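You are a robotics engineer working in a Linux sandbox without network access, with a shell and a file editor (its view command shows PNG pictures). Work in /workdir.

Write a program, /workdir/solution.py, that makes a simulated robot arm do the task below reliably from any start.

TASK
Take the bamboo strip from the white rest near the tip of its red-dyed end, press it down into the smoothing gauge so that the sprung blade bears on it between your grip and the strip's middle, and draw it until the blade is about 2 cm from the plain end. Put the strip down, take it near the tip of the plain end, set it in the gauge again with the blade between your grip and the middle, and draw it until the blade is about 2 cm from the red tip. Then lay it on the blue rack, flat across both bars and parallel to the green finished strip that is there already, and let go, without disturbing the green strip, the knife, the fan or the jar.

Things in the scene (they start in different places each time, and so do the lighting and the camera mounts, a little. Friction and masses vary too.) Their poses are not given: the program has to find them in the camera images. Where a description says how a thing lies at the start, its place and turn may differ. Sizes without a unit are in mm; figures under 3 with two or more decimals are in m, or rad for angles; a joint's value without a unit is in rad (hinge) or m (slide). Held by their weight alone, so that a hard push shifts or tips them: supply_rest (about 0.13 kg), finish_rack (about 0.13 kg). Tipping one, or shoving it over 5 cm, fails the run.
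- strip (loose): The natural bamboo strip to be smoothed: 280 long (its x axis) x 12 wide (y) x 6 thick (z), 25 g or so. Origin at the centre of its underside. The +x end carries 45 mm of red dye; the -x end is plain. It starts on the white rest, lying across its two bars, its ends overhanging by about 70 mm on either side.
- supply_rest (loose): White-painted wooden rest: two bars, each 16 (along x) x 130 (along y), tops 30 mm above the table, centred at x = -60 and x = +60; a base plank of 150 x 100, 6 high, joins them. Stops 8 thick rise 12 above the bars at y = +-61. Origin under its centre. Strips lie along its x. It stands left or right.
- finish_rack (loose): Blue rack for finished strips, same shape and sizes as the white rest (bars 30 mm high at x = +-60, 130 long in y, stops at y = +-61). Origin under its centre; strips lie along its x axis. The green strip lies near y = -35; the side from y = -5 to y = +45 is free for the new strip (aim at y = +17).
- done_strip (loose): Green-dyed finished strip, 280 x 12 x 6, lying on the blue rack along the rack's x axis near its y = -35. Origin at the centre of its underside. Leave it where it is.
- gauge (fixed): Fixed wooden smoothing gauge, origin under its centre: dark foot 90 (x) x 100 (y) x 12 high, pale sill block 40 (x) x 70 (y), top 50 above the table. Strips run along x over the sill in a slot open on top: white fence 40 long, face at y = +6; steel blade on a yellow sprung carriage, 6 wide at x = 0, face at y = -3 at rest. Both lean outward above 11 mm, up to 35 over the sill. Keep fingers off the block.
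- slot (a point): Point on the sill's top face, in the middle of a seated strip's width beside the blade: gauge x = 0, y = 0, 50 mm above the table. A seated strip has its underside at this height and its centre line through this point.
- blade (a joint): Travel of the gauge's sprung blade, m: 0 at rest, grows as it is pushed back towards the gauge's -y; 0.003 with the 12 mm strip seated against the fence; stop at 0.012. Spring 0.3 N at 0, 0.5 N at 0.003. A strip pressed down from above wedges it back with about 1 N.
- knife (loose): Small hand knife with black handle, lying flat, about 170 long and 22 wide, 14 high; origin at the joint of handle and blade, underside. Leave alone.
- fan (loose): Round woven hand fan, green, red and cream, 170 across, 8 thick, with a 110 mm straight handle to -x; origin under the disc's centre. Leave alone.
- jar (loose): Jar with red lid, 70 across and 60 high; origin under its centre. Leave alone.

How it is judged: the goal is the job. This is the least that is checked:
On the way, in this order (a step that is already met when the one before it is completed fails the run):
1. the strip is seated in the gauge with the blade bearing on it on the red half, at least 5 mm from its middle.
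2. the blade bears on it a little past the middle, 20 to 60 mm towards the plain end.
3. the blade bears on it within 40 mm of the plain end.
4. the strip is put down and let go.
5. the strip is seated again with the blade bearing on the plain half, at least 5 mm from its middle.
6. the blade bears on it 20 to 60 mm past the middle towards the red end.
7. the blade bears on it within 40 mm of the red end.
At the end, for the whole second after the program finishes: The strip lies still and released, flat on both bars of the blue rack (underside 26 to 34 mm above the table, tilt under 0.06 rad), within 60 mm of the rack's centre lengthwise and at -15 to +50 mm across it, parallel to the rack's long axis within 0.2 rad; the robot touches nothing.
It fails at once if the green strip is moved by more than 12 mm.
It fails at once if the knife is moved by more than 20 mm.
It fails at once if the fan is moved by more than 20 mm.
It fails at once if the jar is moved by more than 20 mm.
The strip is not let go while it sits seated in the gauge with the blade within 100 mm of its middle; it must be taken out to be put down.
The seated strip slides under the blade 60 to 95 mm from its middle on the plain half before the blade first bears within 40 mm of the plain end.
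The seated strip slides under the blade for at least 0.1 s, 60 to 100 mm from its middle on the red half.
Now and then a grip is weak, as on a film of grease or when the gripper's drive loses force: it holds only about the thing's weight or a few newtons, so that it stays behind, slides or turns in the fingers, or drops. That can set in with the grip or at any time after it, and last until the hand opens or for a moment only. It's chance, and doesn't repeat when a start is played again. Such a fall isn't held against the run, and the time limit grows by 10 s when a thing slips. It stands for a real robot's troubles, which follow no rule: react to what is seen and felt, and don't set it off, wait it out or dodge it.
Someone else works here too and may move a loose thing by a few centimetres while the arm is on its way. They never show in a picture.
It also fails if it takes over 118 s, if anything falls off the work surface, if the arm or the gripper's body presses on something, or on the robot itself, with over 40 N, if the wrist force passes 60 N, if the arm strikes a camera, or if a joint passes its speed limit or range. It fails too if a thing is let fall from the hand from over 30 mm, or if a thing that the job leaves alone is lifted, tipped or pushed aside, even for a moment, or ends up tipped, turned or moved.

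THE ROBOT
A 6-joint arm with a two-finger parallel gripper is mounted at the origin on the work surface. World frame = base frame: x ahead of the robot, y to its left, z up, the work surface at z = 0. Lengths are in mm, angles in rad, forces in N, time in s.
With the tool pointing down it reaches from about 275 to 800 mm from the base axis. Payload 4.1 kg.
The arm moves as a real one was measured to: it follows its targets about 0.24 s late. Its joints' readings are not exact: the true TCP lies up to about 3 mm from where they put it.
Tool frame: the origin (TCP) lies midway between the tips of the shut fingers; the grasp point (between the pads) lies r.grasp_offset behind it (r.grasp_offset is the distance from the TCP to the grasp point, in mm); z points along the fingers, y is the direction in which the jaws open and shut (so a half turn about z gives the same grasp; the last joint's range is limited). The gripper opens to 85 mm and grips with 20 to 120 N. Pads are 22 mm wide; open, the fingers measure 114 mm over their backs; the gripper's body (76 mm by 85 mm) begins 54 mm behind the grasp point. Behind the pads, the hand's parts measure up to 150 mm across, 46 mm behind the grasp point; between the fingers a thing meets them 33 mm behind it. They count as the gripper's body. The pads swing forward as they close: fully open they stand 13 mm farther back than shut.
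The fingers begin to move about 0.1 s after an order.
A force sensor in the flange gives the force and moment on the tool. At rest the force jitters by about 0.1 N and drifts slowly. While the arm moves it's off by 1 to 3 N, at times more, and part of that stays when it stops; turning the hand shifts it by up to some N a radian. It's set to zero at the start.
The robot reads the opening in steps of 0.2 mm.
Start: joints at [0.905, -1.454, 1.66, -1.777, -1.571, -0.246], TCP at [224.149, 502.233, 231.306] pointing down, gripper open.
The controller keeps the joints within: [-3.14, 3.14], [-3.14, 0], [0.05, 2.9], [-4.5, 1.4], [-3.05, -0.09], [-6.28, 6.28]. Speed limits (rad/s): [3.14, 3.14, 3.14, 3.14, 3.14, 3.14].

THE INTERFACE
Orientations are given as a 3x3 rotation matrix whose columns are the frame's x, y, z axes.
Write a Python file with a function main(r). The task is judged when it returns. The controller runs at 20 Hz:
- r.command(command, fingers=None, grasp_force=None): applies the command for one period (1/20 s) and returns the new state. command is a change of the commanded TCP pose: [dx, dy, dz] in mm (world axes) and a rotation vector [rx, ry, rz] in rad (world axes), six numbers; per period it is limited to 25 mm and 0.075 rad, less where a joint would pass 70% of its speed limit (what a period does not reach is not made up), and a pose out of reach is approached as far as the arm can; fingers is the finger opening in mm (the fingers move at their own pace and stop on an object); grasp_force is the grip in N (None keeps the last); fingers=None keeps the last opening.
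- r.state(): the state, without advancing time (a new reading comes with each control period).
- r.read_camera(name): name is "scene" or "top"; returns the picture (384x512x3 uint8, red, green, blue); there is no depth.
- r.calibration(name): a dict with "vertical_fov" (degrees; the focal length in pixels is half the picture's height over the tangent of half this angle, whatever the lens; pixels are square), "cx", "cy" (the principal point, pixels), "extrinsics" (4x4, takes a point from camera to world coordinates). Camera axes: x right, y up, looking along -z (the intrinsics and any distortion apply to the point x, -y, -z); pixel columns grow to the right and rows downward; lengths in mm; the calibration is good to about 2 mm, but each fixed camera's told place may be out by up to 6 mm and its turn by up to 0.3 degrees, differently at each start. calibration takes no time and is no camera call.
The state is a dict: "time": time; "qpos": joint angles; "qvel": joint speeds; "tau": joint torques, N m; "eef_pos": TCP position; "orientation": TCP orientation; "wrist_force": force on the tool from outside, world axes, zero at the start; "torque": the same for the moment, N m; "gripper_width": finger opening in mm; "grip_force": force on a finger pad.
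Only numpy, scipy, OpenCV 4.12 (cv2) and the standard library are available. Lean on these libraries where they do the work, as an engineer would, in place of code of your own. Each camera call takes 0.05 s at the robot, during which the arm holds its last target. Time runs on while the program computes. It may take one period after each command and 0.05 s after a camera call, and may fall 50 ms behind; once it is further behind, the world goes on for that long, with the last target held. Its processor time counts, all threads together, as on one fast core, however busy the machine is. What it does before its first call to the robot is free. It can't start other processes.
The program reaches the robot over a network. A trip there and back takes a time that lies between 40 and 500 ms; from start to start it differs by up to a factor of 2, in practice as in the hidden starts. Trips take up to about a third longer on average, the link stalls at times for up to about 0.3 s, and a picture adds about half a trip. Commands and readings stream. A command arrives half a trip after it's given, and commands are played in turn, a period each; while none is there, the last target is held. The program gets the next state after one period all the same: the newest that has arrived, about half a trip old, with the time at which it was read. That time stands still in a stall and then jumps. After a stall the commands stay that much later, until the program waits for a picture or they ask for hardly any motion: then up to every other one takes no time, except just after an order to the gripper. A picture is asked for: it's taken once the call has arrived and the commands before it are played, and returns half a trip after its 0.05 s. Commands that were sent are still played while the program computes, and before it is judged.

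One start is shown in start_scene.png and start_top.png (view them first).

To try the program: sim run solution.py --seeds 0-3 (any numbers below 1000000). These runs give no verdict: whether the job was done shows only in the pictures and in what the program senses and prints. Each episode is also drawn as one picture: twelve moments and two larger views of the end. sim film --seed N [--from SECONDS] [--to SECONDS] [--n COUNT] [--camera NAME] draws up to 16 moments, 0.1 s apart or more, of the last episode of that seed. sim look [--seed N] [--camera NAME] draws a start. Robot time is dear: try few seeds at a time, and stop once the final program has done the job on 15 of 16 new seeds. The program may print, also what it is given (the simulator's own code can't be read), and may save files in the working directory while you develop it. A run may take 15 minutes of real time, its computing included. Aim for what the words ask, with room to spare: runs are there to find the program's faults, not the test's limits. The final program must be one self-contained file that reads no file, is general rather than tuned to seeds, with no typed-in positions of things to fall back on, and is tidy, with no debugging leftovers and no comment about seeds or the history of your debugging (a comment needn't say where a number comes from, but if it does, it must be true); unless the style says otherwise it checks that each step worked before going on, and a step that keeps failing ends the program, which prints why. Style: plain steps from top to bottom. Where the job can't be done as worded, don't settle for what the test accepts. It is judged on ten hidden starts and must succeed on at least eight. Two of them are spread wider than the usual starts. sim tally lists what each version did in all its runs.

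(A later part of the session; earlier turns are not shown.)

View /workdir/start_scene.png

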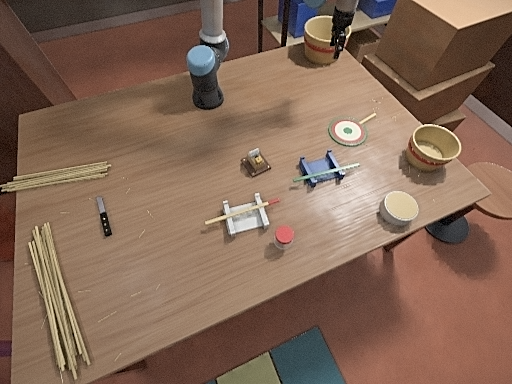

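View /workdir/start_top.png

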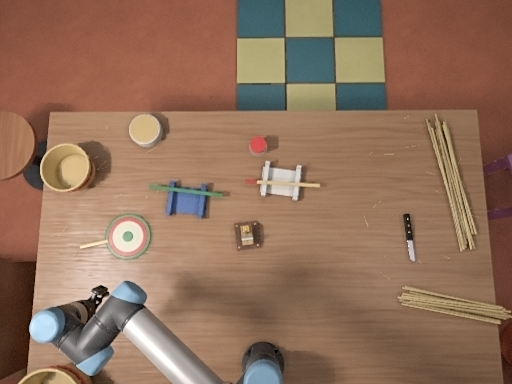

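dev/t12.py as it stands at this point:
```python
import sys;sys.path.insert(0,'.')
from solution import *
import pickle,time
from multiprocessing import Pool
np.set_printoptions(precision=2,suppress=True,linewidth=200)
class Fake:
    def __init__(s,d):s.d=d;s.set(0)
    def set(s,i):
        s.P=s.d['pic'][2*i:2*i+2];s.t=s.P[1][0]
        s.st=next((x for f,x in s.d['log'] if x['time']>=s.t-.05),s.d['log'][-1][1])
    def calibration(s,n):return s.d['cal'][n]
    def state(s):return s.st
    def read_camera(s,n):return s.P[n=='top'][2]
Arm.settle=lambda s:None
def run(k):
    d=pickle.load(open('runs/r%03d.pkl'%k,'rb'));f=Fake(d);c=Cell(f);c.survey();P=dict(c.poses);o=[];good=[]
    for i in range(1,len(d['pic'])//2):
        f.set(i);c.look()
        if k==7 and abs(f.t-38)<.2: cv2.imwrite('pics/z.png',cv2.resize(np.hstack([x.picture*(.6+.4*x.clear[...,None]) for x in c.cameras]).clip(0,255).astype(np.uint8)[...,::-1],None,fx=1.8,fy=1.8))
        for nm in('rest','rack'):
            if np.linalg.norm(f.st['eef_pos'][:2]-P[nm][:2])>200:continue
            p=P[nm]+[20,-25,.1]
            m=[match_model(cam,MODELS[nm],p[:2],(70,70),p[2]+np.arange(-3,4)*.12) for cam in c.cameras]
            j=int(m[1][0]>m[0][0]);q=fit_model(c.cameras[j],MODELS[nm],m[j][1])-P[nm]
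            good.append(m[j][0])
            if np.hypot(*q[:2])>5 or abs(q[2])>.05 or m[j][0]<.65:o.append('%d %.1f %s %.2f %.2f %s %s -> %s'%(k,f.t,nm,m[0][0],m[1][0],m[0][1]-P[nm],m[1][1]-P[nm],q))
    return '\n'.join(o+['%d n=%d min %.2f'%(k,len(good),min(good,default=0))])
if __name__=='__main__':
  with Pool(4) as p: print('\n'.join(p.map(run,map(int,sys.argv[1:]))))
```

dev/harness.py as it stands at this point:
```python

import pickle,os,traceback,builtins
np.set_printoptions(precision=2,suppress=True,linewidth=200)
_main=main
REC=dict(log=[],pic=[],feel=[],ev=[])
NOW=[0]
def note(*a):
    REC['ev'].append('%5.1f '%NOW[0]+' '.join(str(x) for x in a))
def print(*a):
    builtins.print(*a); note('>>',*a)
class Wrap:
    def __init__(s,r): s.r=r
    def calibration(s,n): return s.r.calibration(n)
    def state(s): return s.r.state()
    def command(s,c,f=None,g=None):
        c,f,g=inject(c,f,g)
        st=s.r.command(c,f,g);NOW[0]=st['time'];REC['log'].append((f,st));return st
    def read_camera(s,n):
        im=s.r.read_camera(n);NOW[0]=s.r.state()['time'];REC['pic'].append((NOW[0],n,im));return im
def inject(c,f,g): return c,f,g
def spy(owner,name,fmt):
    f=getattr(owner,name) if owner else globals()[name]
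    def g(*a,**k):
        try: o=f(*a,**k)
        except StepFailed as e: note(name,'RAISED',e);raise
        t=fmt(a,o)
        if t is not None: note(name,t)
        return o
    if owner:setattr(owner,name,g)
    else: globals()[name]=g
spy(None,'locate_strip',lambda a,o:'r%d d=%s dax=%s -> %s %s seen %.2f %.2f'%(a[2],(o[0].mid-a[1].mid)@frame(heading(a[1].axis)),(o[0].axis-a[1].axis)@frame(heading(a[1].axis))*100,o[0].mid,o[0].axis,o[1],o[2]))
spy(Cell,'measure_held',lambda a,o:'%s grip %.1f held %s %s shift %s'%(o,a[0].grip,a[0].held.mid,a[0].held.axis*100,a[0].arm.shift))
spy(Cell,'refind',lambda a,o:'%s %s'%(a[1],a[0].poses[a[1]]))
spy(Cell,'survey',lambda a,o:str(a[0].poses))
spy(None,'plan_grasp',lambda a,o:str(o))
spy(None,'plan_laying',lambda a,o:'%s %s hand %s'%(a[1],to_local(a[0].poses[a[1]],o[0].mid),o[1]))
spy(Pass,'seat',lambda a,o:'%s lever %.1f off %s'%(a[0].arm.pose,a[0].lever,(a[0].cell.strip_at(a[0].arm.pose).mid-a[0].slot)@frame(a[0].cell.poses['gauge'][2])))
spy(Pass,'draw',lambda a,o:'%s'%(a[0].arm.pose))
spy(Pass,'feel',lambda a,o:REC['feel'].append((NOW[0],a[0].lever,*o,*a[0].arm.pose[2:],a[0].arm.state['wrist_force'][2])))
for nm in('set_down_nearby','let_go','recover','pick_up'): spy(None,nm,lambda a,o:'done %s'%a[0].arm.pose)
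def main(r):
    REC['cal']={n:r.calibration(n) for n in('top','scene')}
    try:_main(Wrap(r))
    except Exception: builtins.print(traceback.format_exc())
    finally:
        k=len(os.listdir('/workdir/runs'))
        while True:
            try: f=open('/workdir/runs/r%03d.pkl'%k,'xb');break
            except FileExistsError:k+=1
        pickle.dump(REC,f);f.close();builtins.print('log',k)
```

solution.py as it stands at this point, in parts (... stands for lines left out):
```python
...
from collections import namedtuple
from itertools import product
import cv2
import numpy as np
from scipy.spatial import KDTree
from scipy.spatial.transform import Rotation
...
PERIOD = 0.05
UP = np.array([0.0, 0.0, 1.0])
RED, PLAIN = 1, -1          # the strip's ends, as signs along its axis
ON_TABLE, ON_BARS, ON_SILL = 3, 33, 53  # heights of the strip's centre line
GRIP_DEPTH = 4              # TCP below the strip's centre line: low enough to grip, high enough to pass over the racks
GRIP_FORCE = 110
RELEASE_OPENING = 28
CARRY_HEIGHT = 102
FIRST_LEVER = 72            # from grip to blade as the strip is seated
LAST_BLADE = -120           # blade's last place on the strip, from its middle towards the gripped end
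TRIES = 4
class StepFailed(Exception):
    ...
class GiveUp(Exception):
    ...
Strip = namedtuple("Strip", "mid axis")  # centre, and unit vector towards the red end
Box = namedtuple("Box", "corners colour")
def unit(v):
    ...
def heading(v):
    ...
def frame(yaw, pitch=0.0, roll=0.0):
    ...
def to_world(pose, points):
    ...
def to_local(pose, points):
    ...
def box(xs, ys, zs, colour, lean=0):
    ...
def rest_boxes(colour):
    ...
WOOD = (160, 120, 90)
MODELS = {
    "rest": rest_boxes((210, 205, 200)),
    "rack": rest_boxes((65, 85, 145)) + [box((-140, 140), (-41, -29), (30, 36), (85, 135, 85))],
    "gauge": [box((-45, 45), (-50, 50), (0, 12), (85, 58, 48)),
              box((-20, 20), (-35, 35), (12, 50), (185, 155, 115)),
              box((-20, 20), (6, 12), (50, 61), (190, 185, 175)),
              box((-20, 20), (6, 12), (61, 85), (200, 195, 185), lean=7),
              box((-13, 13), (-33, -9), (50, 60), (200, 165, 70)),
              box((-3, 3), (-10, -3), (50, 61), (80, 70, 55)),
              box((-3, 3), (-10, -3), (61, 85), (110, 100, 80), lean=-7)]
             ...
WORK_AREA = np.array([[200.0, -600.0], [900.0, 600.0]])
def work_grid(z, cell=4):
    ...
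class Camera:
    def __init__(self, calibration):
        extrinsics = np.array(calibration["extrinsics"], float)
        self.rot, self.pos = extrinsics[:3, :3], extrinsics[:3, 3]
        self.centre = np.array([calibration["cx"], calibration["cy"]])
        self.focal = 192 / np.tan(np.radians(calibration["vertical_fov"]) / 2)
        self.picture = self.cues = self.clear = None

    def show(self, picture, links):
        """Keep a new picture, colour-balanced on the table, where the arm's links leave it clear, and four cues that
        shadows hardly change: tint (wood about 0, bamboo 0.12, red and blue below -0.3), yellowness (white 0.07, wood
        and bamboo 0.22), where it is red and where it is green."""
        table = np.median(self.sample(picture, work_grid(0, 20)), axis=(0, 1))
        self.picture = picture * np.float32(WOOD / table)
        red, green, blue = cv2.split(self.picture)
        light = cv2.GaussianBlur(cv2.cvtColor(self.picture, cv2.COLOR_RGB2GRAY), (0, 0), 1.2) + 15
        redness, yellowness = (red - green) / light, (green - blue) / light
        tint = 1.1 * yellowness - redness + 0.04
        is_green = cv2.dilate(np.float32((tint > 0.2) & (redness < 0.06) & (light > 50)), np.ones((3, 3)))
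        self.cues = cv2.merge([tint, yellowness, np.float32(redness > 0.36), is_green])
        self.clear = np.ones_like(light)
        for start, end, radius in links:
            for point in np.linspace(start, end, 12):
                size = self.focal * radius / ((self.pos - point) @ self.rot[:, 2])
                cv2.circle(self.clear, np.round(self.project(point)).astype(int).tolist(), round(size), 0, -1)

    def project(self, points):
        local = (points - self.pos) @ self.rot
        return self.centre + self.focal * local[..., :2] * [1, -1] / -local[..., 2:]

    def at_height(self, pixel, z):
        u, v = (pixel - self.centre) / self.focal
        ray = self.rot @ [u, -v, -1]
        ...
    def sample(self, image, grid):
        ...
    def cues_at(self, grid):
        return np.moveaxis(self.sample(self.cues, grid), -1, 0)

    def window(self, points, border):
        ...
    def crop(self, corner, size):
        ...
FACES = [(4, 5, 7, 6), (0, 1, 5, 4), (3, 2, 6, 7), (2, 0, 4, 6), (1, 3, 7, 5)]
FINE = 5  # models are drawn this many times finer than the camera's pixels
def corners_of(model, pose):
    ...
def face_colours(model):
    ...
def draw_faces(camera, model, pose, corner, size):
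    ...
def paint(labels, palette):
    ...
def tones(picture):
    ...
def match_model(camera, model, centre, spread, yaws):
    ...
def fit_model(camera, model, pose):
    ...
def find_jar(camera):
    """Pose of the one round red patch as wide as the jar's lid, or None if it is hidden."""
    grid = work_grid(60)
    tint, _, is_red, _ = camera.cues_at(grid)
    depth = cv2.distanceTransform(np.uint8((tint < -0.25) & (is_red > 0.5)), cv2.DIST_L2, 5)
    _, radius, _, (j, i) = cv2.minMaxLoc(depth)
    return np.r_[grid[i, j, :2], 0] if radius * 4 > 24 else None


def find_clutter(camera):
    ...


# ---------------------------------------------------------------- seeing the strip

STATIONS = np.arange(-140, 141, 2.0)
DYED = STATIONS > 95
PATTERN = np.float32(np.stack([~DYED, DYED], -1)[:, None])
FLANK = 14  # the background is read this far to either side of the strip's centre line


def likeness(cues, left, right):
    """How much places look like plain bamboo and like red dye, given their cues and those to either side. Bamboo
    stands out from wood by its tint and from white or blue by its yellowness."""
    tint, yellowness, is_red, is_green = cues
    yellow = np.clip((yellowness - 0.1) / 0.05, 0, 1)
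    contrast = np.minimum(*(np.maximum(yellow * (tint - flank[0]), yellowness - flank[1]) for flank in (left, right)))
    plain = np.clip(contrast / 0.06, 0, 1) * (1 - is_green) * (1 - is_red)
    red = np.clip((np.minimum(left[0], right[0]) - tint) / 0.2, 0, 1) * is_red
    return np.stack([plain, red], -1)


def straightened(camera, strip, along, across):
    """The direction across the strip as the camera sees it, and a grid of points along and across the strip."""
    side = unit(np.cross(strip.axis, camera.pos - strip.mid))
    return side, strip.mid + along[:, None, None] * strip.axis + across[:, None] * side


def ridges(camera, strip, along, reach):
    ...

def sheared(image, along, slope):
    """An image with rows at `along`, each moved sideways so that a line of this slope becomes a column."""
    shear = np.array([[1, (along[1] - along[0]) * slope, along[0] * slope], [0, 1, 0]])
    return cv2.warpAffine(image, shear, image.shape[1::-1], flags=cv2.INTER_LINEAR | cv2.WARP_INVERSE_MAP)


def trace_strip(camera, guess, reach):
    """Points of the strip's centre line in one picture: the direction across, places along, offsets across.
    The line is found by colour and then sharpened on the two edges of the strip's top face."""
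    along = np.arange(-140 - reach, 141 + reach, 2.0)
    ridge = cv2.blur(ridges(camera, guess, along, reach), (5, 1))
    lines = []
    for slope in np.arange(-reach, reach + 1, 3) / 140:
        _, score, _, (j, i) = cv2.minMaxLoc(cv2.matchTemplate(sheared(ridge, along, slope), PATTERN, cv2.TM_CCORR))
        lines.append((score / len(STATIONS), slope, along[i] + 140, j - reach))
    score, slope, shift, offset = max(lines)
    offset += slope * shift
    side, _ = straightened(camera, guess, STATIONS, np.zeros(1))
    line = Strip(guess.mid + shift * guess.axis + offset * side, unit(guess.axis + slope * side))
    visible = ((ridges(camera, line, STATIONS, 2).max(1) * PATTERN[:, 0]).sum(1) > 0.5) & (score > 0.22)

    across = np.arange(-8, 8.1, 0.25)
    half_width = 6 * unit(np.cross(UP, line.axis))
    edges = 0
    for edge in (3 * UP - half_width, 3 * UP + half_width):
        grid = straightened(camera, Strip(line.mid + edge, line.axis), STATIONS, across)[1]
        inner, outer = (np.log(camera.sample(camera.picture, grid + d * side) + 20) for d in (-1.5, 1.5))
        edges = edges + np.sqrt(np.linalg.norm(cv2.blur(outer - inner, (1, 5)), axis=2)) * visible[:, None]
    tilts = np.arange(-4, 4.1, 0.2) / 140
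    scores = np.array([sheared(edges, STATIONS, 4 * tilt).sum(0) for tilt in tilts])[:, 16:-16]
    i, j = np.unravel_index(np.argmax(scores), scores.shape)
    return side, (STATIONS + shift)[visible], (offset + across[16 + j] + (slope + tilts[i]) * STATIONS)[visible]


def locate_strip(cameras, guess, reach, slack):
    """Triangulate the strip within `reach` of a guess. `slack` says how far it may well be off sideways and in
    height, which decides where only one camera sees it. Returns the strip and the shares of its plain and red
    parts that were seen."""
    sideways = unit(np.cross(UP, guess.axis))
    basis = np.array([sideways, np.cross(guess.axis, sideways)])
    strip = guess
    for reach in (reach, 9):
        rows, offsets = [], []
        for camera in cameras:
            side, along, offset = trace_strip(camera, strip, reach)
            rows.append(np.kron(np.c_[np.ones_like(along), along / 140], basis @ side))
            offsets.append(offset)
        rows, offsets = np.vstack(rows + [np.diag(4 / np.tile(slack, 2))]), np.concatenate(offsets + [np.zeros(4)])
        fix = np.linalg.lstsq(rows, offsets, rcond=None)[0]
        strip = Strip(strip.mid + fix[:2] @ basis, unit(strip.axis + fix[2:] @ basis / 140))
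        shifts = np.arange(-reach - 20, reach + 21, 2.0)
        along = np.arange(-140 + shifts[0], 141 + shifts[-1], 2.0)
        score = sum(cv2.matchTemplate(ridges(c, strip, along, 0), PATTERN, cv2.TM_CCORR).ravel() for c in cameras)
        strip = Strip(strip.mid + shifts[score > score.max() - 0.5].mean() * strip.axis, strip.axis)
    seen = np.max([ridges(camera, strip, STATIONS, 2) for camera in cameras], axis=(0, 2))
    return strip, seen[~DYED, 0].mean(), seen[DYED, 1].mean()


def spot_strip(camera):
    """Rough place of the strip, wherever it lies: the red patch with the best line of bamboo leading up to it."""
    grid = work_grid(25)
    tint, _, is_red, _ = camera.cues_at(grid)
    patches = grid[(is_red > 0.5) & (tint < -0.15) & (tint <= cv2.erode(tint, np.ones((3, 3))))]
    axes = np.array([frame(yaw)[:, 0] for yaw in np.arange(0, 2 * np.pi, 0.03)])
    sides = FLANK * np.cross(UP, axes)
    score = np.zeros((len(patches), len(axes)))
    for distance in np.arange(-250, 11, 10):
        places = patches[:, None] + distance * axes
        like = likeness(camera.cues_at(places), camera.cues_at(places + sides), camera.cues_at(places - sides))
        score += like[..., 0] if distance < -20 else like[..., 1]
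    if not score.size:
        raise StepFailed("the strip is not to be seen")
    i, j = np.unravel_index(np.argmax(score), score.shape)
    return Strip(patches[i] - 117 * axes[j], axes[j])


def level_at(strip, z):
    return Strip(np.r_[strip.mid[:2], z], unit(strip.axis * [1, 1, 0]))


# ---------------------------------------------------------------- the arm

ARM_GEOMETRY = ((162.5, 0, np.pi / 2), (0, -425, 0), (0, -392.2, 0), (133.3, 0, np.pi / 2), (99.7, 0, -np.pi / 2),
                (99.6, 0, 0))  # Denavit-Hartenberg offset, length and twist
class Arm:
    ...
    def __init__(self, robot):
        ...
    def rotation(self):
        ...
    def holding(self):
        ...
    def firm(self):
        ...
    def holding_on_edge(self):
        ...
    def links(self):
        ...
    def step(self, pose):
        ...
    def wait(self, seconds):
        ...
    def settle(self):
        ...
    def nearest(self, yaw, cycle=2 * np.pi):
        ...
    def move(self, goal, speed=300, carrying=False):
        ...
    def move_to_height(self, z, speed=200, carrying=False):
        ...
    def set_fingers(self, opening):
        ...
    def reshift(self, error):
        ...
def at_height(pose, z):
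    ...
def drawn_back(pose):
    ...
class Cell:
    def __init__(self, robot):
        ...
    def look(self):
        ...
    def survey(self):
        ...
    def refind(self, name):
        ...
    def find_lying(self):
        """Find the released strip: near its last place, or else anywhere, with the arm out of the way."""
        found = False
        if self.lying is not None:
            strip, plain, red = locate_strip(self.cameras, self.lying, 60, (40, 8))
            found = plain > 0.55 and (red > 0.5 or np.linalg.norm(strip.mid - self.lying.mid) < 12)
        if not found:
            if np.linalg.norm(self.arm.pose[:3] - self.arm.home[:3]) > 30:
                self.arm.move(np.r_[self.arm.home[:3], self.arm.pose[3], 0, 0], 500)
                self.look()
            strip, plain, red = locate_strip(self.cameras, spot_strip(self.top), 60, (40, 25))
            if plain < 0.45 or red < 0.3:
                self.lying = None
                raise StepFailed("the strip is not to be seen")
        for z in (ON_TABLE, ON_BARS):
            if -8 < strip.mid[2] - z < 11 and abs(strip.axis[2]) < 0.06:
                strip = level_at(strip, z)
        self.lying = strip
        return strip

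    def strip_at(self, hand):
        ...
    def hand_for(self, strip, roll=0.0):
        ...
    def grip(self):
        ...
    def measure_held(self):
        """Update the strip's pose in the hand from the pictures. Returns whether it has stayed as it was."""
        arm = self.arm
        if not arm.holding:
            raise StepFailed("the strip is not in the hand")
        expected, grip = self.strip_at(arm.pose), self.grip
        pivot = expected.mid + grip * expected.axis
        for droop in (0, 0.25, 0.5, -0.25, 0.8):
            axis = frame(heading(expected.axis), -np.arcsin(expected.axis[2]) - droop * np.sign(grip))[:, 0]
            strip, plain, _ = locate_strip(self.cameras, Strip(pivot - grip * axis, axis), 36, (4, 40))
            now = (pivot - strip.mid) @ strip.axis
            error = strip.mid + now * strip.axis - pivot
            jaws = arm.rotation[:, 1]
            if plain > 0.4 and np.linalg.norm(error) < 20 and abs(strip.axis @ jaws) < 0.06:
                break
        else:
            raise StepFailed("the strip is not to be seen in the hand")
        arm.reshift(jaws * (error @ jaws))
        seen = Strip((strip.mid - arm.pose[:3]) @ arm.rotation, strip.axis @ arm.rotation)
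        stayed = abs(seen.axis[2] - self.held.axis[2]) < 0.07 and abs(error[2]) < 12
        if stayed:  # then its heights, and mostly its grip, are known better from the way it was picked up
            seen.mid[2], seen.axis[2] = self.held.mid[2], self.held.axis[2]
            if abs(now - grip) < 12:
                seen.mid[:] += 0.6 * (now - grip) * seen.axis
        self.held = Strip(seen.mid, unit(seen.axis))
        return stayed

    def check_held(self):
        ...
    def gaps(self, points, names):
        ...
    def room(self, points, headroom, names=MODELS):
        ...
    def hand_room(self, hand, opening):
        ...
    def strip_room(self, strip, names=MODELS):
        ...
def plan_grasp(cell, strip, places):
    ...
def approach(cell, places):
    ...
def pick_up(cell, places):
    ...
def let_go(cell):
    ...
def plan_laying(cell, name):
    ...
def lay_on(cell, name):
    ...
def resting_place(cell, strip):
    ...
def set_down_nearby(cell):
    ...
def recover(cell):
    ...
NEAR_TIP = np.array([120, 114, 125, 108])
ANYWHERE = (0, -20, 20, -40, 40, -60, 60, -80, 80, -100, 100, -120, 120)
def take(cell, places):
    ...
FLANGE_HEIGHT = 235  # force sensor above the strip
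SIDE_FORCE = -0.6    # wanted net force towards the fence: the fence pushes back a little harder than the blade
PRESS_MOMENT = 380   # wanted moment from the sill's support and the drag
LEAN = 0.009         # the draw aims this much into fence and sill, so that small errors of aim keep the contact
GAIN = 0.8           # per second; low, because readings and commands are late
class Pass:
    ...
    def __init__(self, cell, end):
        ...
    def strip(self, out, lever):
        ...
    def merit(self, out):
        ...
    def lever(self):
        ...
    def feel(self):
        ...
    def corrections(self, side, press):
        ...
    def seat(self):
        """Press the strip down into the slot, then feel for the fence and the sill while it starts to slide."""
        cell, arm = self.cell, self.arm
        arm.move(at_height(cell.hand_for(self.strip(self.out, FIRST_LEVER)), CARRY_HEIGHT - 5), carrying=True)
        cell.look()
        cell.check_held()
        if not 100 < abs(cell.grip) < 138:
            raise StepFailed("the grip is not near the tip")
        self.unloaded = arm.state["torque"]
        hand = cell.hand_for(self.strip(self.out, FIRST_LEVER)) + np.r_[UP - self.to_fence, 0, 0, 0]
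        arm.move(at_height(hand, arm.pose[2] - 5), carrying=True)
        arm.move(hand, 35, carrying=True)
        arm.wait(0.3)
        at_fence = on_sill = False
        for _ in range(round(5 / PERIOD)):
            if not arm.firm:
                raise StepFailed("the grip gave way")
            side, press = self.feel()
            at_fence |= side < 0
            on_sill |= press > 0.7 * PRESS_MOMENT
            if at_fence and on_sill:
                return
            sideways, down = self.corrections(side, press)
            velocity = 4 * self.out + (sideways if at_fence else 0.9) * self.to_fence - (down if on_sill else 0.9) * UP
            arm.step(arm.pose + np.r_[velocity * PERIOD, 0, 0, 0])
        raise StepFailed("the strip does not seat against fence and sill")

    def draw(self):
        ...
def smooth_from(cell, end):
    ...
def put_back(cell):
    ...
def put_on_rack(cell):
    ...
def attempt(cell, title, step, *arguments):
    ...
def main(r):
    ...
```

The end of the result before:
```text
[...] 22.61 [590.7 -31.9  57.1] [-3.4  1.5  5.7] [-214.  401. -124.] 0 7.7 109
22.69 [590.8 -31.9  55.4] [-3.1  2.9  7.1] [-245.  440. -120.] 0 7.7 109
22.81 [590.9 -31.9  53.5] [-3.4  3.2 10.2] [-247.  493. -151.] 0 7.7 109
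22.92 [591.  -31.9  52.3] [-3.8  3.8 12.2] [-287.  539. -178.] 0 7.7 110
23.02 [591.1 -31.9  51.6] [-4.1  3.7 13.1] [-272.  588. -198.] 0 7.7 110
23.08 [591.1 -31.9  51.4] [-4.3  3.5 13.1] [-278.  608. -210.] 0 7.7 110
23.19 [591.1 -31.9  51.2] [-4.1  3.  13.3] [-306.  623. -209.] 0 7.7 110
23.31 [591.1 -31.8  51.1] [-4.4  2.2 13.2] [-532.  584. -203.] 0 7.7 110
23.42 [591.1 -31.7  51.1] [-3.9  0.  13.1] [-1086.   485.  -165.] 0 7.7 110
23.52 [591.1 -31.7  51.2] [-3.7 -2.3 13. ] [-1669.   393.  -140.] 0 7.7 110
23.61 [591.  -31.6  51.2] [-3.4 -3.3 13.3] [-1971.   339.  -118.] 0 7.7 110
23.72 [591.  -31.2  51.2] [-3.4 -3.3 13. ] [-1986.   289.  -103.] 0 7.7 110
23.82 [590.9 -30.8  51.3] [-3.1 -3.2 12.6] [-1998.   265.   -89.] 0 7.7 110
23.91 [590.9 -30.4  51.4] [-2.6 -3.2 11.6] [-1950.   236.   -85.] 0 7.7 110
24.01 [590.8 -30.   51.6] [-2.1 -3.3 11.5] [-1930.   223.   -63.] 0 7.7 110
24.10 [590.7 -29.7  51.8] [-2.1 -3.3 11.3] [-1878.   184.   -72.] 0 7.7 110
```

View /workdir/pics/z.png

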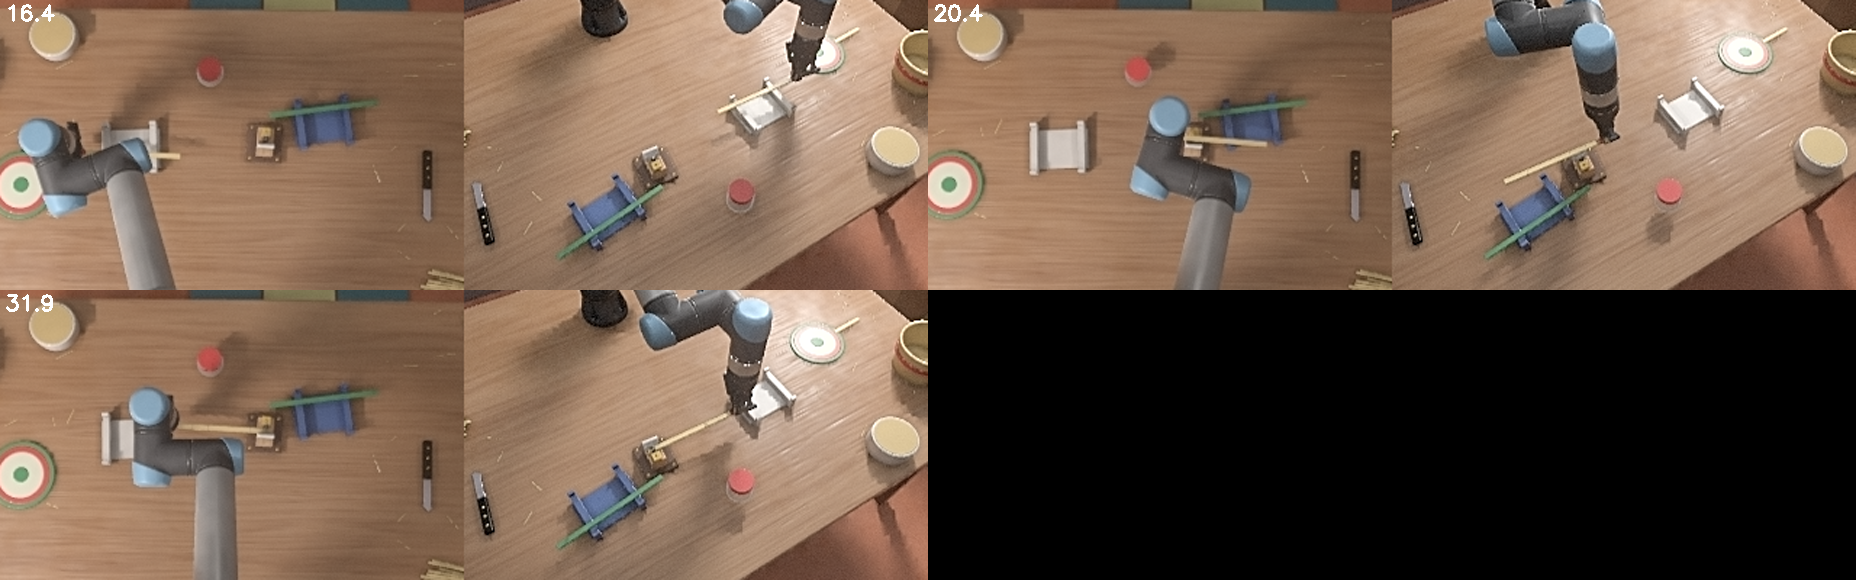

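```bash
cd /workdir; python3 - <<'E'
s=open('solution.py').read()
def rep(a,b):
    global s
    assert s.count(a)==1,a
    s=s.replace(a,b)
def between(a,b,new):
    global s
    i=s.index(a);j=s.index(b,i);s=s[:i]+new+s[j:]
between("    def show(","    def project",'''    def show(self, picture, links):
        """Keep a new picture, colour-balanced on the table, with a mask of where the arm's links leave it clear and
        the cues by which the strip is told from its background."""
        table = np.median(self.sample(picture, work_grid(0, 20)), axis=(0, 1))
        self.picture = picture * np.float32(WOOD / table)
        self.clear = np.ones(picture.shape[:2], np.float32)
        for start, end, radius in links:
            for point in np.linspace(start, end, 12):
                size = self.focal * radius / ((self.pos - point) @ self.rot[:, 2])
                cv2.circle(self.clear, np.round(self.project(point)).astype(int).tolist(), round(size), 0, -1)
        red, green, blue = cv2.split(self.picture)
        grey = cv2.cvtColor(self.picture, cv2.COLOR_RGB2GRAY) + 15
        light = cv2.GaussianBlur(grey, (0, 0), 1.2)
        redness = (red - green) / light      # white 0.07, bamboo 0.18, wood 0.29, dye 0.65; shadows hardly matter
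        yellowness = (green - blue) / light  # white 0.07, wood and bamboo 0.22
        tint = 1.1 * yellowness - redness + 0.04  # wood 0, bamboo 0.12, dye and blue below -0.3
        is_green = cv2.dilate(np.float32((tint > 0.2) & (redness < 0.06) & (light > 50)), np.ones((3, 3)))
        self.cues = [tint, yellowness, np.log(grey), redness, (1 - is_green) * self.clear]

''')
rep("        return np.moveaxis(self.sample(self.cues, grid), -1, 0)","""        pixels = np.float32(self.project(grid))
        return np.array([cv2.remap(cue, pixels, None, cv2.INTER_LINEAR, borderMode=cv2.BORDER_REPLICATE) for cue in self.cues])""")
rep("    tint, _, is_red, _ = camera.cues_at(grid)\n    depth = cv2.distanceTransform(np.uint8((tint < -0.25) & (is_red > 0.5))","    _, _, _, redness, usable = camera.cues_at(grid)\n    depth = cv2.distanceTransform(np.uint8((redness > 0.5) & (usable > 0.5))")
between("def likeness","def straightened",'''def likeness(cues, left, right):
    """How much places look like plain bamboo and like red dye, given their cues and those to either side. Bamboo
    stands out from wood by its tint and brightness, and from white or blue by its yellowness."""
    tint, yellowness, brightness, redness, usable = cues
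    yellow = np.clip((yellowness - 0.1) / 0.05, 0, 1)
    contrasts = [np.maximum(yellow * (tint - flank[0] + 0.1 * np.clip(brightness - flank[2], 0, 0.35)), yellowness - flank[1])
                 for flank in (left, right)]
    plain = np.clip(np.minimum(*contrasts) / 0.07, 0, 1) * np.clip((tint - 0.01) / 0.03, yellowness - right[1] > 0.2, 1)
    red = np.clip((np.minimum(left[0], right[0]) - tint - 0.03) / 0.13, 0, 1) * (redness > 0.15)
    return np.stack([plain, red], -1) * usable[..., None]


''')
open('solution.py','w').write(s)
E
cat > dev/t14.py <<'E'
exec(open('dev/t12.py').read().split("def run")[0])
o=[]
for k,t in ((10,40.4),(10,63.9),(11,53.3),(8,34.1),(10,21.5),(9,20.4),(12,12.8),(9,31.9)):
    d=pickle.load(open('runs/r%03d.pkl'%k,'rb'));f=Fake(d);c=Cell(f)
    f.set(int(np.argmin([abs(p[0]-t) for p in d['pic'][1::2]])));c.look();row=[]
    for cam in c.cameras:
        s=Strip(np.array([520,50,40.]),frame(1.5)[:,0])
        r=ridges(cam,s,np.arange(-320,320,1.5),180)
        im=np.dstack([r[...,0],r[...,0],r.max(2)]).transpose(1,0,2)*255
        row.append(cv2.resize(im,(427,300)))
    o.append(np.hstack(row))
cv2.imwrite('pics/z.png',np.vstack([np.hstack(o[i:i+2]) for i in range(0,8,2)]).astype(np.uint8))
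E
python3 dev/t14.py
```

View /workdir/pics/z.png

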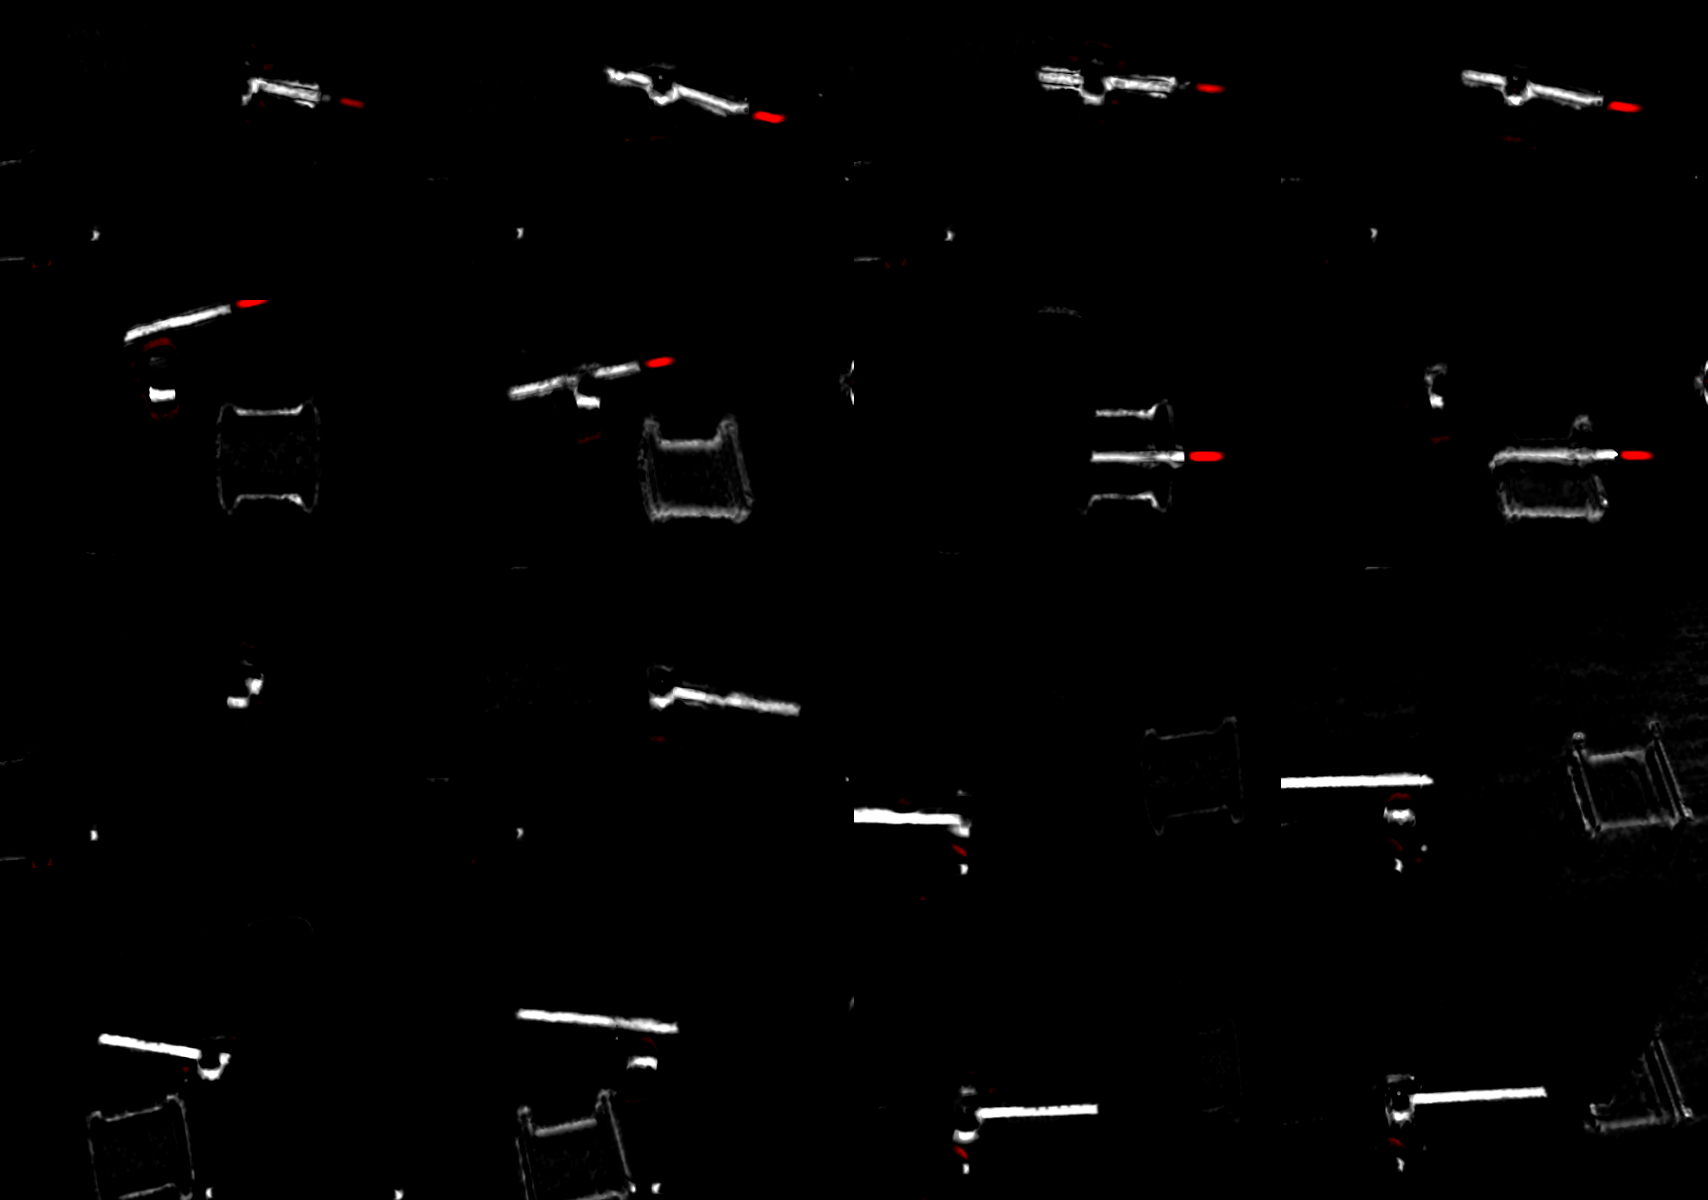

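```bash
cd /workdir; python3 - <<'E'
s=open('solution.py').read()
def rep(a,b):
    global s
    assert s.count(a)==1,a
    s=s.replace(a,b)
def between(a,b,new):
    global s
    i=s.index(a);j=s.index(b,i);s=s[:i]+new+s[j:]
rep("    plain = np.clip(np.minimum(*contrasts) / 0.07, 0, 1) * np.clip((tint - 0.01) / 0.03, yellowness - right[1] > 0.2, 1)\n",
"""    not_wood = np.maximum(np.clip((tint - 0.01) / 0.03, 0, 1), np.maximum(left[1], right[1]) < 0)  # blue bleeds into it
    plain = np.clip(np.minimum(*contrasts) / 0.07, 0, 1) * not_wood
""")
between("def trace_strip","    across = np.arange(-8, 8.1",'''def in_view(camera, strip):
    """Which of the strip's stations the arm does not hide."""
    return camera.sample(camera.clear, strip.mid + STATIONS[None, :, None] * strip.axis)[0] > 0.5


def trace_strip(camera, guess, reach):
    """Points of the strip's centre line in one picture: the direction across, places along, offsets across.
    The line is found by colour and then sharpened on the two edges of the strip's top face."""
    side, _ = straightened(camera, guess, STATIONS, np.zeros(1))
    along = np.arange(-140 - reach.along, 141 + reach.along, 2.0)
    width = round(reach.sideways * np.hypot(*side[:2]) + reach.up * abs(side[2]))
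    ridge = cv2.blur(ridges(camera, guess, along, width), (5, 1))
    lines = []
    for slope in np.linspace(-width, width, 2 * (width // 3) + 1) / 140:
        _, score, _, (j, i) = cv2.minMaxLoc(cv2.matchTemplate(sheared(ridge, along, slope), PATTERN, cv2.TM_CCORR))
        lines.append((score, slope, along[i] + 140, j - width))
    _, slope, shift, offset = max(lines)
    offset += slope * shift
    line = Strip(guess.mid + shift * guess.axis + offset * side, unit(guess.axis + slope * side))
    visible = (ridges(camera, line, STATIONS, 2).max(1) * PATTERN[:, 0]).sum(1) > 0.5
    visible &= visible.sum() > max(20, 0.35 * in_view(camera, line).sum())

''')
between("def locate_strip","def level_at",'''def locate_strip(cameras, guess, reach):
    """Triangulate the strip within reach of a guess. Where only one camera sees it, the reach's proportions decide."""
    sideways = unit(np.cross(UP, guess.axis))
    basis = np.array([sideways, np.cross(guess.axis, sideways)])
    prior = np.diag(np.tile([10 / reach.sideways, 10 / reach.up], 2))
    strip = guess
    for reach in (reach, Reach(16, 8, 2)):
        traces = [trace_strip(camera, strip, reach) for camera in cameras]
        rows = np.vstack([np.kron(np.c_[np.ones_like(along), along / 140], basis @ side) for side, along, _ in traces] + [prior])
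        fix = np.linalg.lstsq(rows, np.concatenate([offsets for _, _, offsets in traces] + [np.zeros(4)]), rcond=None)[0]
        strip = Strip(strip.mid + fix[:2] @ basis, unit(strip.axis + fix[2:] @ basis / 140))
        shifts = np.arange(-reach.along, reach.along + 1, 2.0)
        along = np.arange(-140 - reach.along, 141 + reach.along, 2.0)
        score = sum(cv2.matchTemplate(ridges(c, strip, along, 0), PATTERN, cv2.TM_CCORR).ravel() for c in cameras)
        strip = Strip(strip.mid + min(shifts[score > score.max() - 0.3], key=abs) * strip.axis, strip.axis)
    seen = np.max([ridges(camera, strip, STATIONS, 2) for camera in cameras], axis=(0, 2))
    clear = np.any([in_view(camera, strip) for camera in cameras], axis=0)
    plain = seen[~DYED, 0].sum() / max(clear[~DYED].sum(), 50)
    return Sighting(strip, plain, seen[DYED, 1].mean(), all(len(along) > 45 for _, along, _ in traces))


def spot_strip(camera):
    """Rough place of the strip, wherever it lies: the red patch with the best line of bamboo leading up to it."""
    grid = work_grid(25)
    tint, _, _, redness, _ = camera.cues_at(grid)
    patches = grid[(redness > 0.15) & (tint < -0.12) & (tint <= cv2.erode(tint, np.ones((3, 3))))]
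    if not len(patches):
        raise StepFailed("the strip is not to be seen")
    axes = np.array([frame(yaw)[:, 0] for yaw in np.arange(0, 2 * np.pi, 0.03)])
    sides = FLANK * np.cross(UP, axes)
    score = 0
    for distance in np.arange(-250, 11, 10):
        places = patches[:, None] + distance * axes
        like = likeness(camera.cues_at(places), camera.cues_at(places + sides), camera.cues_at(places - sides))
        score = score + (like[..., 0] if distance < -20 else 2 * like[..., 1])
    i, j = np.unravel_index(np.argmax(score), score.shape)
    return Strip(patches[i] - 117 * axes[j], axes[j])


''')
rep('''FLANK = 14 ''','''Reach = namedtuple("Reach", "along sideways up")  # how far from a guess the strip is looked for
Sighting = namedtuple("Sighting", "strip plain red in_both")  # the shares of its two parts that were seen, and by both cameras?
FLANK = 14 ''')
between("        found = False","        for z in (ON_TABLE",'''        found = False
        if self.lying is not None:
            strip, plain, red, in_both = locate_strip(self.cameras, self.lying, Reach(70, 56, 24))
            unmoved = np.linalg.norm(strip.mid - self.lying.mid) < 12 and np.linalg.norm(strip.axis - self.lying.axis) < 0.08
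            found = plain > 0.5 and (unmoved or (in_both and red > 0.5))
        if not found:
            if np.linalg.norm(self.arm.pose[:3] - self.arm.home[:3]) > 30:
                self.arm.move(np.r_[self.arm.home[:3], self.arm.pose[3], 0, 0], 500)
                self.look()
            strip, plain, red, _ = locate_strip(self.cameras, spot_strip(self.top), Reach(30, 20, 70))
            if plain < 0.4 or red < 0.3:
                self.lying = None
                raise StepFailed("the strip is not to be seen")
''')
rep("strip, plain, _ = locate_strip(self.cameras, Strip(pivot - grip * axis, axis), 36, (4, 40))","strip, plain, _, _ = locate_strip(self.cameras, Strip(pivot - grip * axis, axis), Reach(30, 12, 44))")
rep('''            if abs(now - grip) < 12:
                seen.mid[:] += 0.6 * (now - grip) * seen.axis
''','''            outward = abs(now) - abs(grip)  # a hidden tip looks like a slide inward, which nothing here causes
            trust = 1 if outward > 12 else 0.4 if outward > -8 else 0
            seen.mid[:] += (1 - trust) * (now - grip) * seen.axis
''')
rep('''            side, press = self.feel()
            at_fence |=''','''            side, press = self.feel()
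            if press > 3 * PRESS_MOMENT or arm.pose[2] > hand[2] + 2.5:
                raise StepFailed("the strip meets the gauge too high")
            at_fence |=''')
open('solution.py','w').write(s)
h=open('dev/harness.py').read()
h=h.replace("'r%d d=","'r%d d=").replace("seen %.2f %.2f'%(a[2],","seen %.2f %.2f %s'%(a[2][1],").replace("o[0].axis,o[1],o[2]))","o[0].axis,o[1],o[2],o[3]))")
open('dev/harness.py','w').write(h)
E
cat > dev/t15.py <<'E'
# re-run every logged strip measurement with the current vision code
exec(open('dev/t12.py').read().split("def run")[0])
import re
def vec(x): return np.array(x.split(),float)
def run(k):
    d=pickle.load(open('runs/r%03d.pkl'%k,'rb'));f=Fake(d);c=Cell(f);c.survey();o=[];seen=set();E=[]
    for e in d['ev']:
        m=re.match(r'\s*([\d.]+) locate_strip r(\d+) d=\[(.*?)\] dax=\[(.*?)\] -> \[(.*?)\] \[(.*?)\] seen',e)
        if not m: continue
        t=float(m[1])
        if t in seen: continue
        seen.add(t)
        f.set(int(np.argmin([abs(p[0]-t) for p in d['pic'][1::2]])));c.look()
        mid,ax,dd,da=vec(m[5]),unit(vec(m[6])),vec(m[3]),vec(m[4])/100
        F=frame(heading(ax)-np.arcsin(da[1]));g=Strip(mid-F@dd,unit(ax-F@da))
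        held=m[2] in('36','12');home=np.linalg.norm(f.st['eef_pos']-[224,502,231])<30
        if home: g=spot_strip(c.top)
        s=locate_strip(c.cameras,g,Reach(30,20,70) if home else Reach(30,12,44) if held else Reach(70,56,24))
        a=(s.strip.mid-mid)@F;b=(s.strip.axis-ax)@F*100;E.append(np.r_[a,b])
        if abs(a).max()>5 or abs(b).max()>3 or s.plain<.6 or (home and s.red<.6): o.append('%d %.1f %s old d=%s %s new d=%s %s %.2f %.2f %s'%(k,t,'home' if home else 'held' if held else 'lying',dd,da*100,(s.strip.mid-g.mid)@F,(s.strip.axis-g.axis)@F*100,*s[1:])+('  %s %s'%s.strip if k==10 else ''))
    return '\n'.join(o+['%d n=%d'%(k,len(E))])
if __name__=='__main__':
  with Pool(4) as p: print('\n'.join(p.map(run,map(int,sys.argv[1:]))))
E
OMP_NUM_THREADS=1 python3 dev/t15.py 1 2 3 4 5 6 7 8 9 10 11 12
python3 - <<'E'
exec(open('/workdir/dev/t12.py').read().split("def run")[0])
for k in (1,2,3,4,7,8,10,12):
    d=pickle.load(open('runs/r%03d.pkl'%k,'rb'));ce=Cell(Fake(d));ce.look();c=ce.top;o=[];cl=c.clear.copy()
    for n,rad in(('gauge',14),('rest',28),('rack',28)):
        c.clear[:]=cl;Y=np.arange(0,2*np.pi,np.pi/12)
        s,p=match_model(c,MODELS[n],WORK_AREA.mean(0),(280,420),Y)
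        cv2.circle(c.clear,c.project(np.r_[p[:2],20]).astype(int).tolist(),rad+5,0,-1)
        o.append('%.2f else %.2f %s'%(s,*match_model(c,MODELS[n],WORK_AREA.mean(0),(280,420),Y)))
    print(o,ce.poses)
E
```

```text
1 22.8 held old d=[-0.05 -1.15  5.23] [-0.    0.53  0.25] new d=[-6.02  0.31  3.32] [-0.07  0.28  3.11] 0.86 0.00 False
1 n=12
2 22.7 held old d=[ 6.96 -1.84  5.  ] [ 0.    0.52 -0.22] new d=[-0.05 -2.19  4.13] [-0.    0.67  0.05] 0.82 0.00 True
2 n=12
3 24.3 held old d=[ 7.97 -1.54  3.65] [-0.01  1.57 -1.53] new d=[-0.02 -1.68  3.73] [-0.01  1.4  -1.08] 0.89 0.00 True
3 n=12
4 n=36
5 n=14
6 24.2 held old d=[ 8.95 -1.39  3.52] [-0.01  1.96 -2.03] new d=[-0.04 -1.6   3.82] [-0.02  2.2  -1.72] 0.90 0.00 True
6 n=12
7 24.8 held old d=[17.93  0.07  3.15] [ 0.02  0.01 -2.56] new d=[-0.09  0.03  3.48] [ 0.03  0.35 -3.13] 0.89 0.00 True
7 43.7 lying old d=[  3.    -3.29 -28.24] [-0.14 -4.79  2.02] new d=[  3.99  -3.32 -27.32] [-0.11 -2.76 -3.67] 0.98 0.97 True
7 49.1 held old d=[3.   0.31 0.38] [-0.09 -1.09 -4.16] new d=[ 2.    0.34 -0.79] [-0.01 -0.19  1.09] 0.97 0.98 True
7 n=16
8 21.6 held old d=[ 6.93 -1.71  5.2 ] [-0.02  0.01  1.15] new d=[-0.09 -1.71  5.02] [-0.02  0.02  0.9 ] 0.86 0.00 True
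8 n=19
9 31.9 held old d=[28.55 -1.19 -8.44] [0.04 2.64 7.22] new d=[-0.39 -2.05 -9.31] [0.   2.43 7.53] 0.86 0.00 True
9 34.8 held old d=[-26.99   1.14  -9.47] [-0.05 -0.15  3.15] new d=[-27.94  -0.7   -6.04] [-0.29 -2.56  7.29] 0.90 0.00 False
9 n=14
10 8.8 held old d=[-8.    0.1   5.97] [-0. -0. -0.] new d=[-2.   4.4 -0.5] [-0.02 -1.49  1.59] 0.94 0.00 False  [529.52 274.01  57.5 ] [0.01 1.   0.02]
10 21.5 held old d=[22.98 -0.2   0.75] [-0.01  0.19 -3.22] new d=[ 0.01 -0.05 -0.51] [ 0.01 -0.05 -0.53] 0.71 0.00 False  [466.52 214.11  50.06] [0.24 0.97 0.01]
10 29.6 lying old d=[-2.    0.52  0.6 ] [-0.01 -0.14  1.26] new d=[0.   0.81 0.12] [-0.04  1.72 -2.14] 0.95 0.98 True  [515.7  282.17  33.12] [ 0.01  1.   -0.02]
10 40.4 lying old d=[ 30.38  11.36 -11.46] [-14.07  25.39 -29.5 ] new d=[1.23 1.44 6.7 ] [-0.18 -0.08 -0.99] 0.84 0.92 True  [452.78 147.87  54.25] [ 0.22  0.96 -0.18]
10 42.9 lying old d=[-29.85  -1.72  18.4 ] [  6.5  -19.69  21.49] new d=[-32.95  -1.37  18.26] [  6.29 -28.1   28.89] 0.80 0.90 True  [452.15 145.62  54.35] [ 0.22  0.96 -0.18]
10 47.2 held old d=[23.24  3.69 -8.13] [ -7.56  20.52 -14.77] new d=[0.69 0.2  2.53] [0.5  0.15 1.91] 0.34 0.92 False  [452.59 149.46  82.02] [ 0.14  0.96 -0.24]
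10 50.9 lying old d=[ 38.03  14.53 -21.32] [ -8.54  20.17 -17.01] new d=[ 4.05  2.94 -0.57] [0.11 2.24 0.35] 0.70 0.89 False  [450.72 153.3   53.92] [ 0.12  0.96 -0.26]
10 52.7 lying old d=[-23.65  -3.44  14.6 ] [  4.15 -12.6   12.65] new d=[-38.01  -3.53  21.47] [  5.06 -25.56  26.58] 0.82 0.94 True  [449.94 150.84  54.64] [ 0.18  0.97 -0.16]
10 57.3 held old d=[ 31.93  18.47 -29.17] [-10.92  25.48 -16.95] new d=[-15.02   1.73   4.87] [ 3.31 -1.64 14.64] 0.79 0.87 False  [447.91 150.78  77.64] [ 0.06  0.99 -0.15]
10 61.0 lying old d=[16.97  3.49 -8.2 ] [ -6.51  12.62 -13.96] new d=[-17.1    1.41   5.23] [ 1.83 -8.54  8.64] 0.70 0.62 False  [447.02 148.17  53.  ] [ 0.13  0.97 -0.22]
10 63.9 home old d=[ 3.   -1.76 -0.25] [-0.17 -5.77 -0.81] new d=[-0.71 -0.15 28.12] [  3.61  -0.85 -17.42] 0.80 0.93 True  [447.5  151.67  53.12] [ 0.13  0.98 -0.17]
10 n=17
11 24.2 held old d=[-5.   -0.07  2.9 ] [-0.03  0.01  2.48] new d=[-11.98  -0.07   2.93] [-0.03 -0.09  2.93] 0.92 0.00 True
11 53.3 lying old d=[ 9.    6.9  -7.23] [-0.03  1.33 -1.84] new d=[ 9.99  6.82 -3.96] [-0.02  1.12  1.78] 0.89 0.94 True
11 n=21
12 61.2 held old d=[ 2.94 -1.11  4.26] [-0.01  1.95 -0.86] new d=[-0.02  0.22  2.04] [-0.06  0.28  2.59] 0.80 0.00 False
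12 n=24
['0.58 else 0.26 [376.57 108.24   0.79]', '0.79 else 0.77 [ 591.99 -210.08    1.57]', '0.86 else 0.46 [551.19  81.57   4.45]'] {'jar': array([772.,  28.,   0.])}
['0.67 else 0.26 [691.76 -17.76   0.  ]', '0.76 else 0.75 [ 612.98 -232.79    1.31]', '0.87 else 0.45 [ 616.83 -236.63    4.71]'] {'jar': array([788.,  32.,   0.])}
['0.60 else 0.26 [619.64 192.31   0.  ]', '0.79 else 0.76 [602.43 266.15   1.57]', '0.84 else 0.46 [ 541.69 -228.55    1.57]'] {'jar': array([776.,   8.,   0.])}
['0.61 else 0.35 [ 608.5  -185.87    3.14]', '0.83 else 0.64 [ 635.87 -257.25    1.57]', '0.77 else 0.48 [569.24 237.92   4.71]'] {'jar': array([768.,  36.,   0.])}
['0.56 else 0.26 [ 682.11 -346.57    0.  ]', '0.78 else 0.72 [ 664.79 -269.27    1.31]', '0.85 else 0.50 [565.61 160.74   4.97]'] {'jar': array([736.,   8.,   0.])}
['0.60 else 0.29 [ 381.01 -447.97    4.71]', '0.82 else 0.75 [ 704.72 -113.81    1.57]', '0.86 else 0.49 [539.23 133.15   4.71]'] {'jar': array([852.,  88.,   0.])}
['0.63 else 0.28 [ 562.53 -349.29    0.  ]', '0.84 else 0.76 [ 582.01 -278.93    1.57]', '0.89 else 0.53 [514.38 281.63   1.57]'] {'jar': array([716., -44.,   0.])}
['0.62 else 0.24 [688.66 102.28   0.  ]', '0.80 else 0.78 [667.52 173.67   1.57]', '0.84 else 0.44 [642.97 -69.77   4.97]'] {'jar': array([796., -12.,   0.])}
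```

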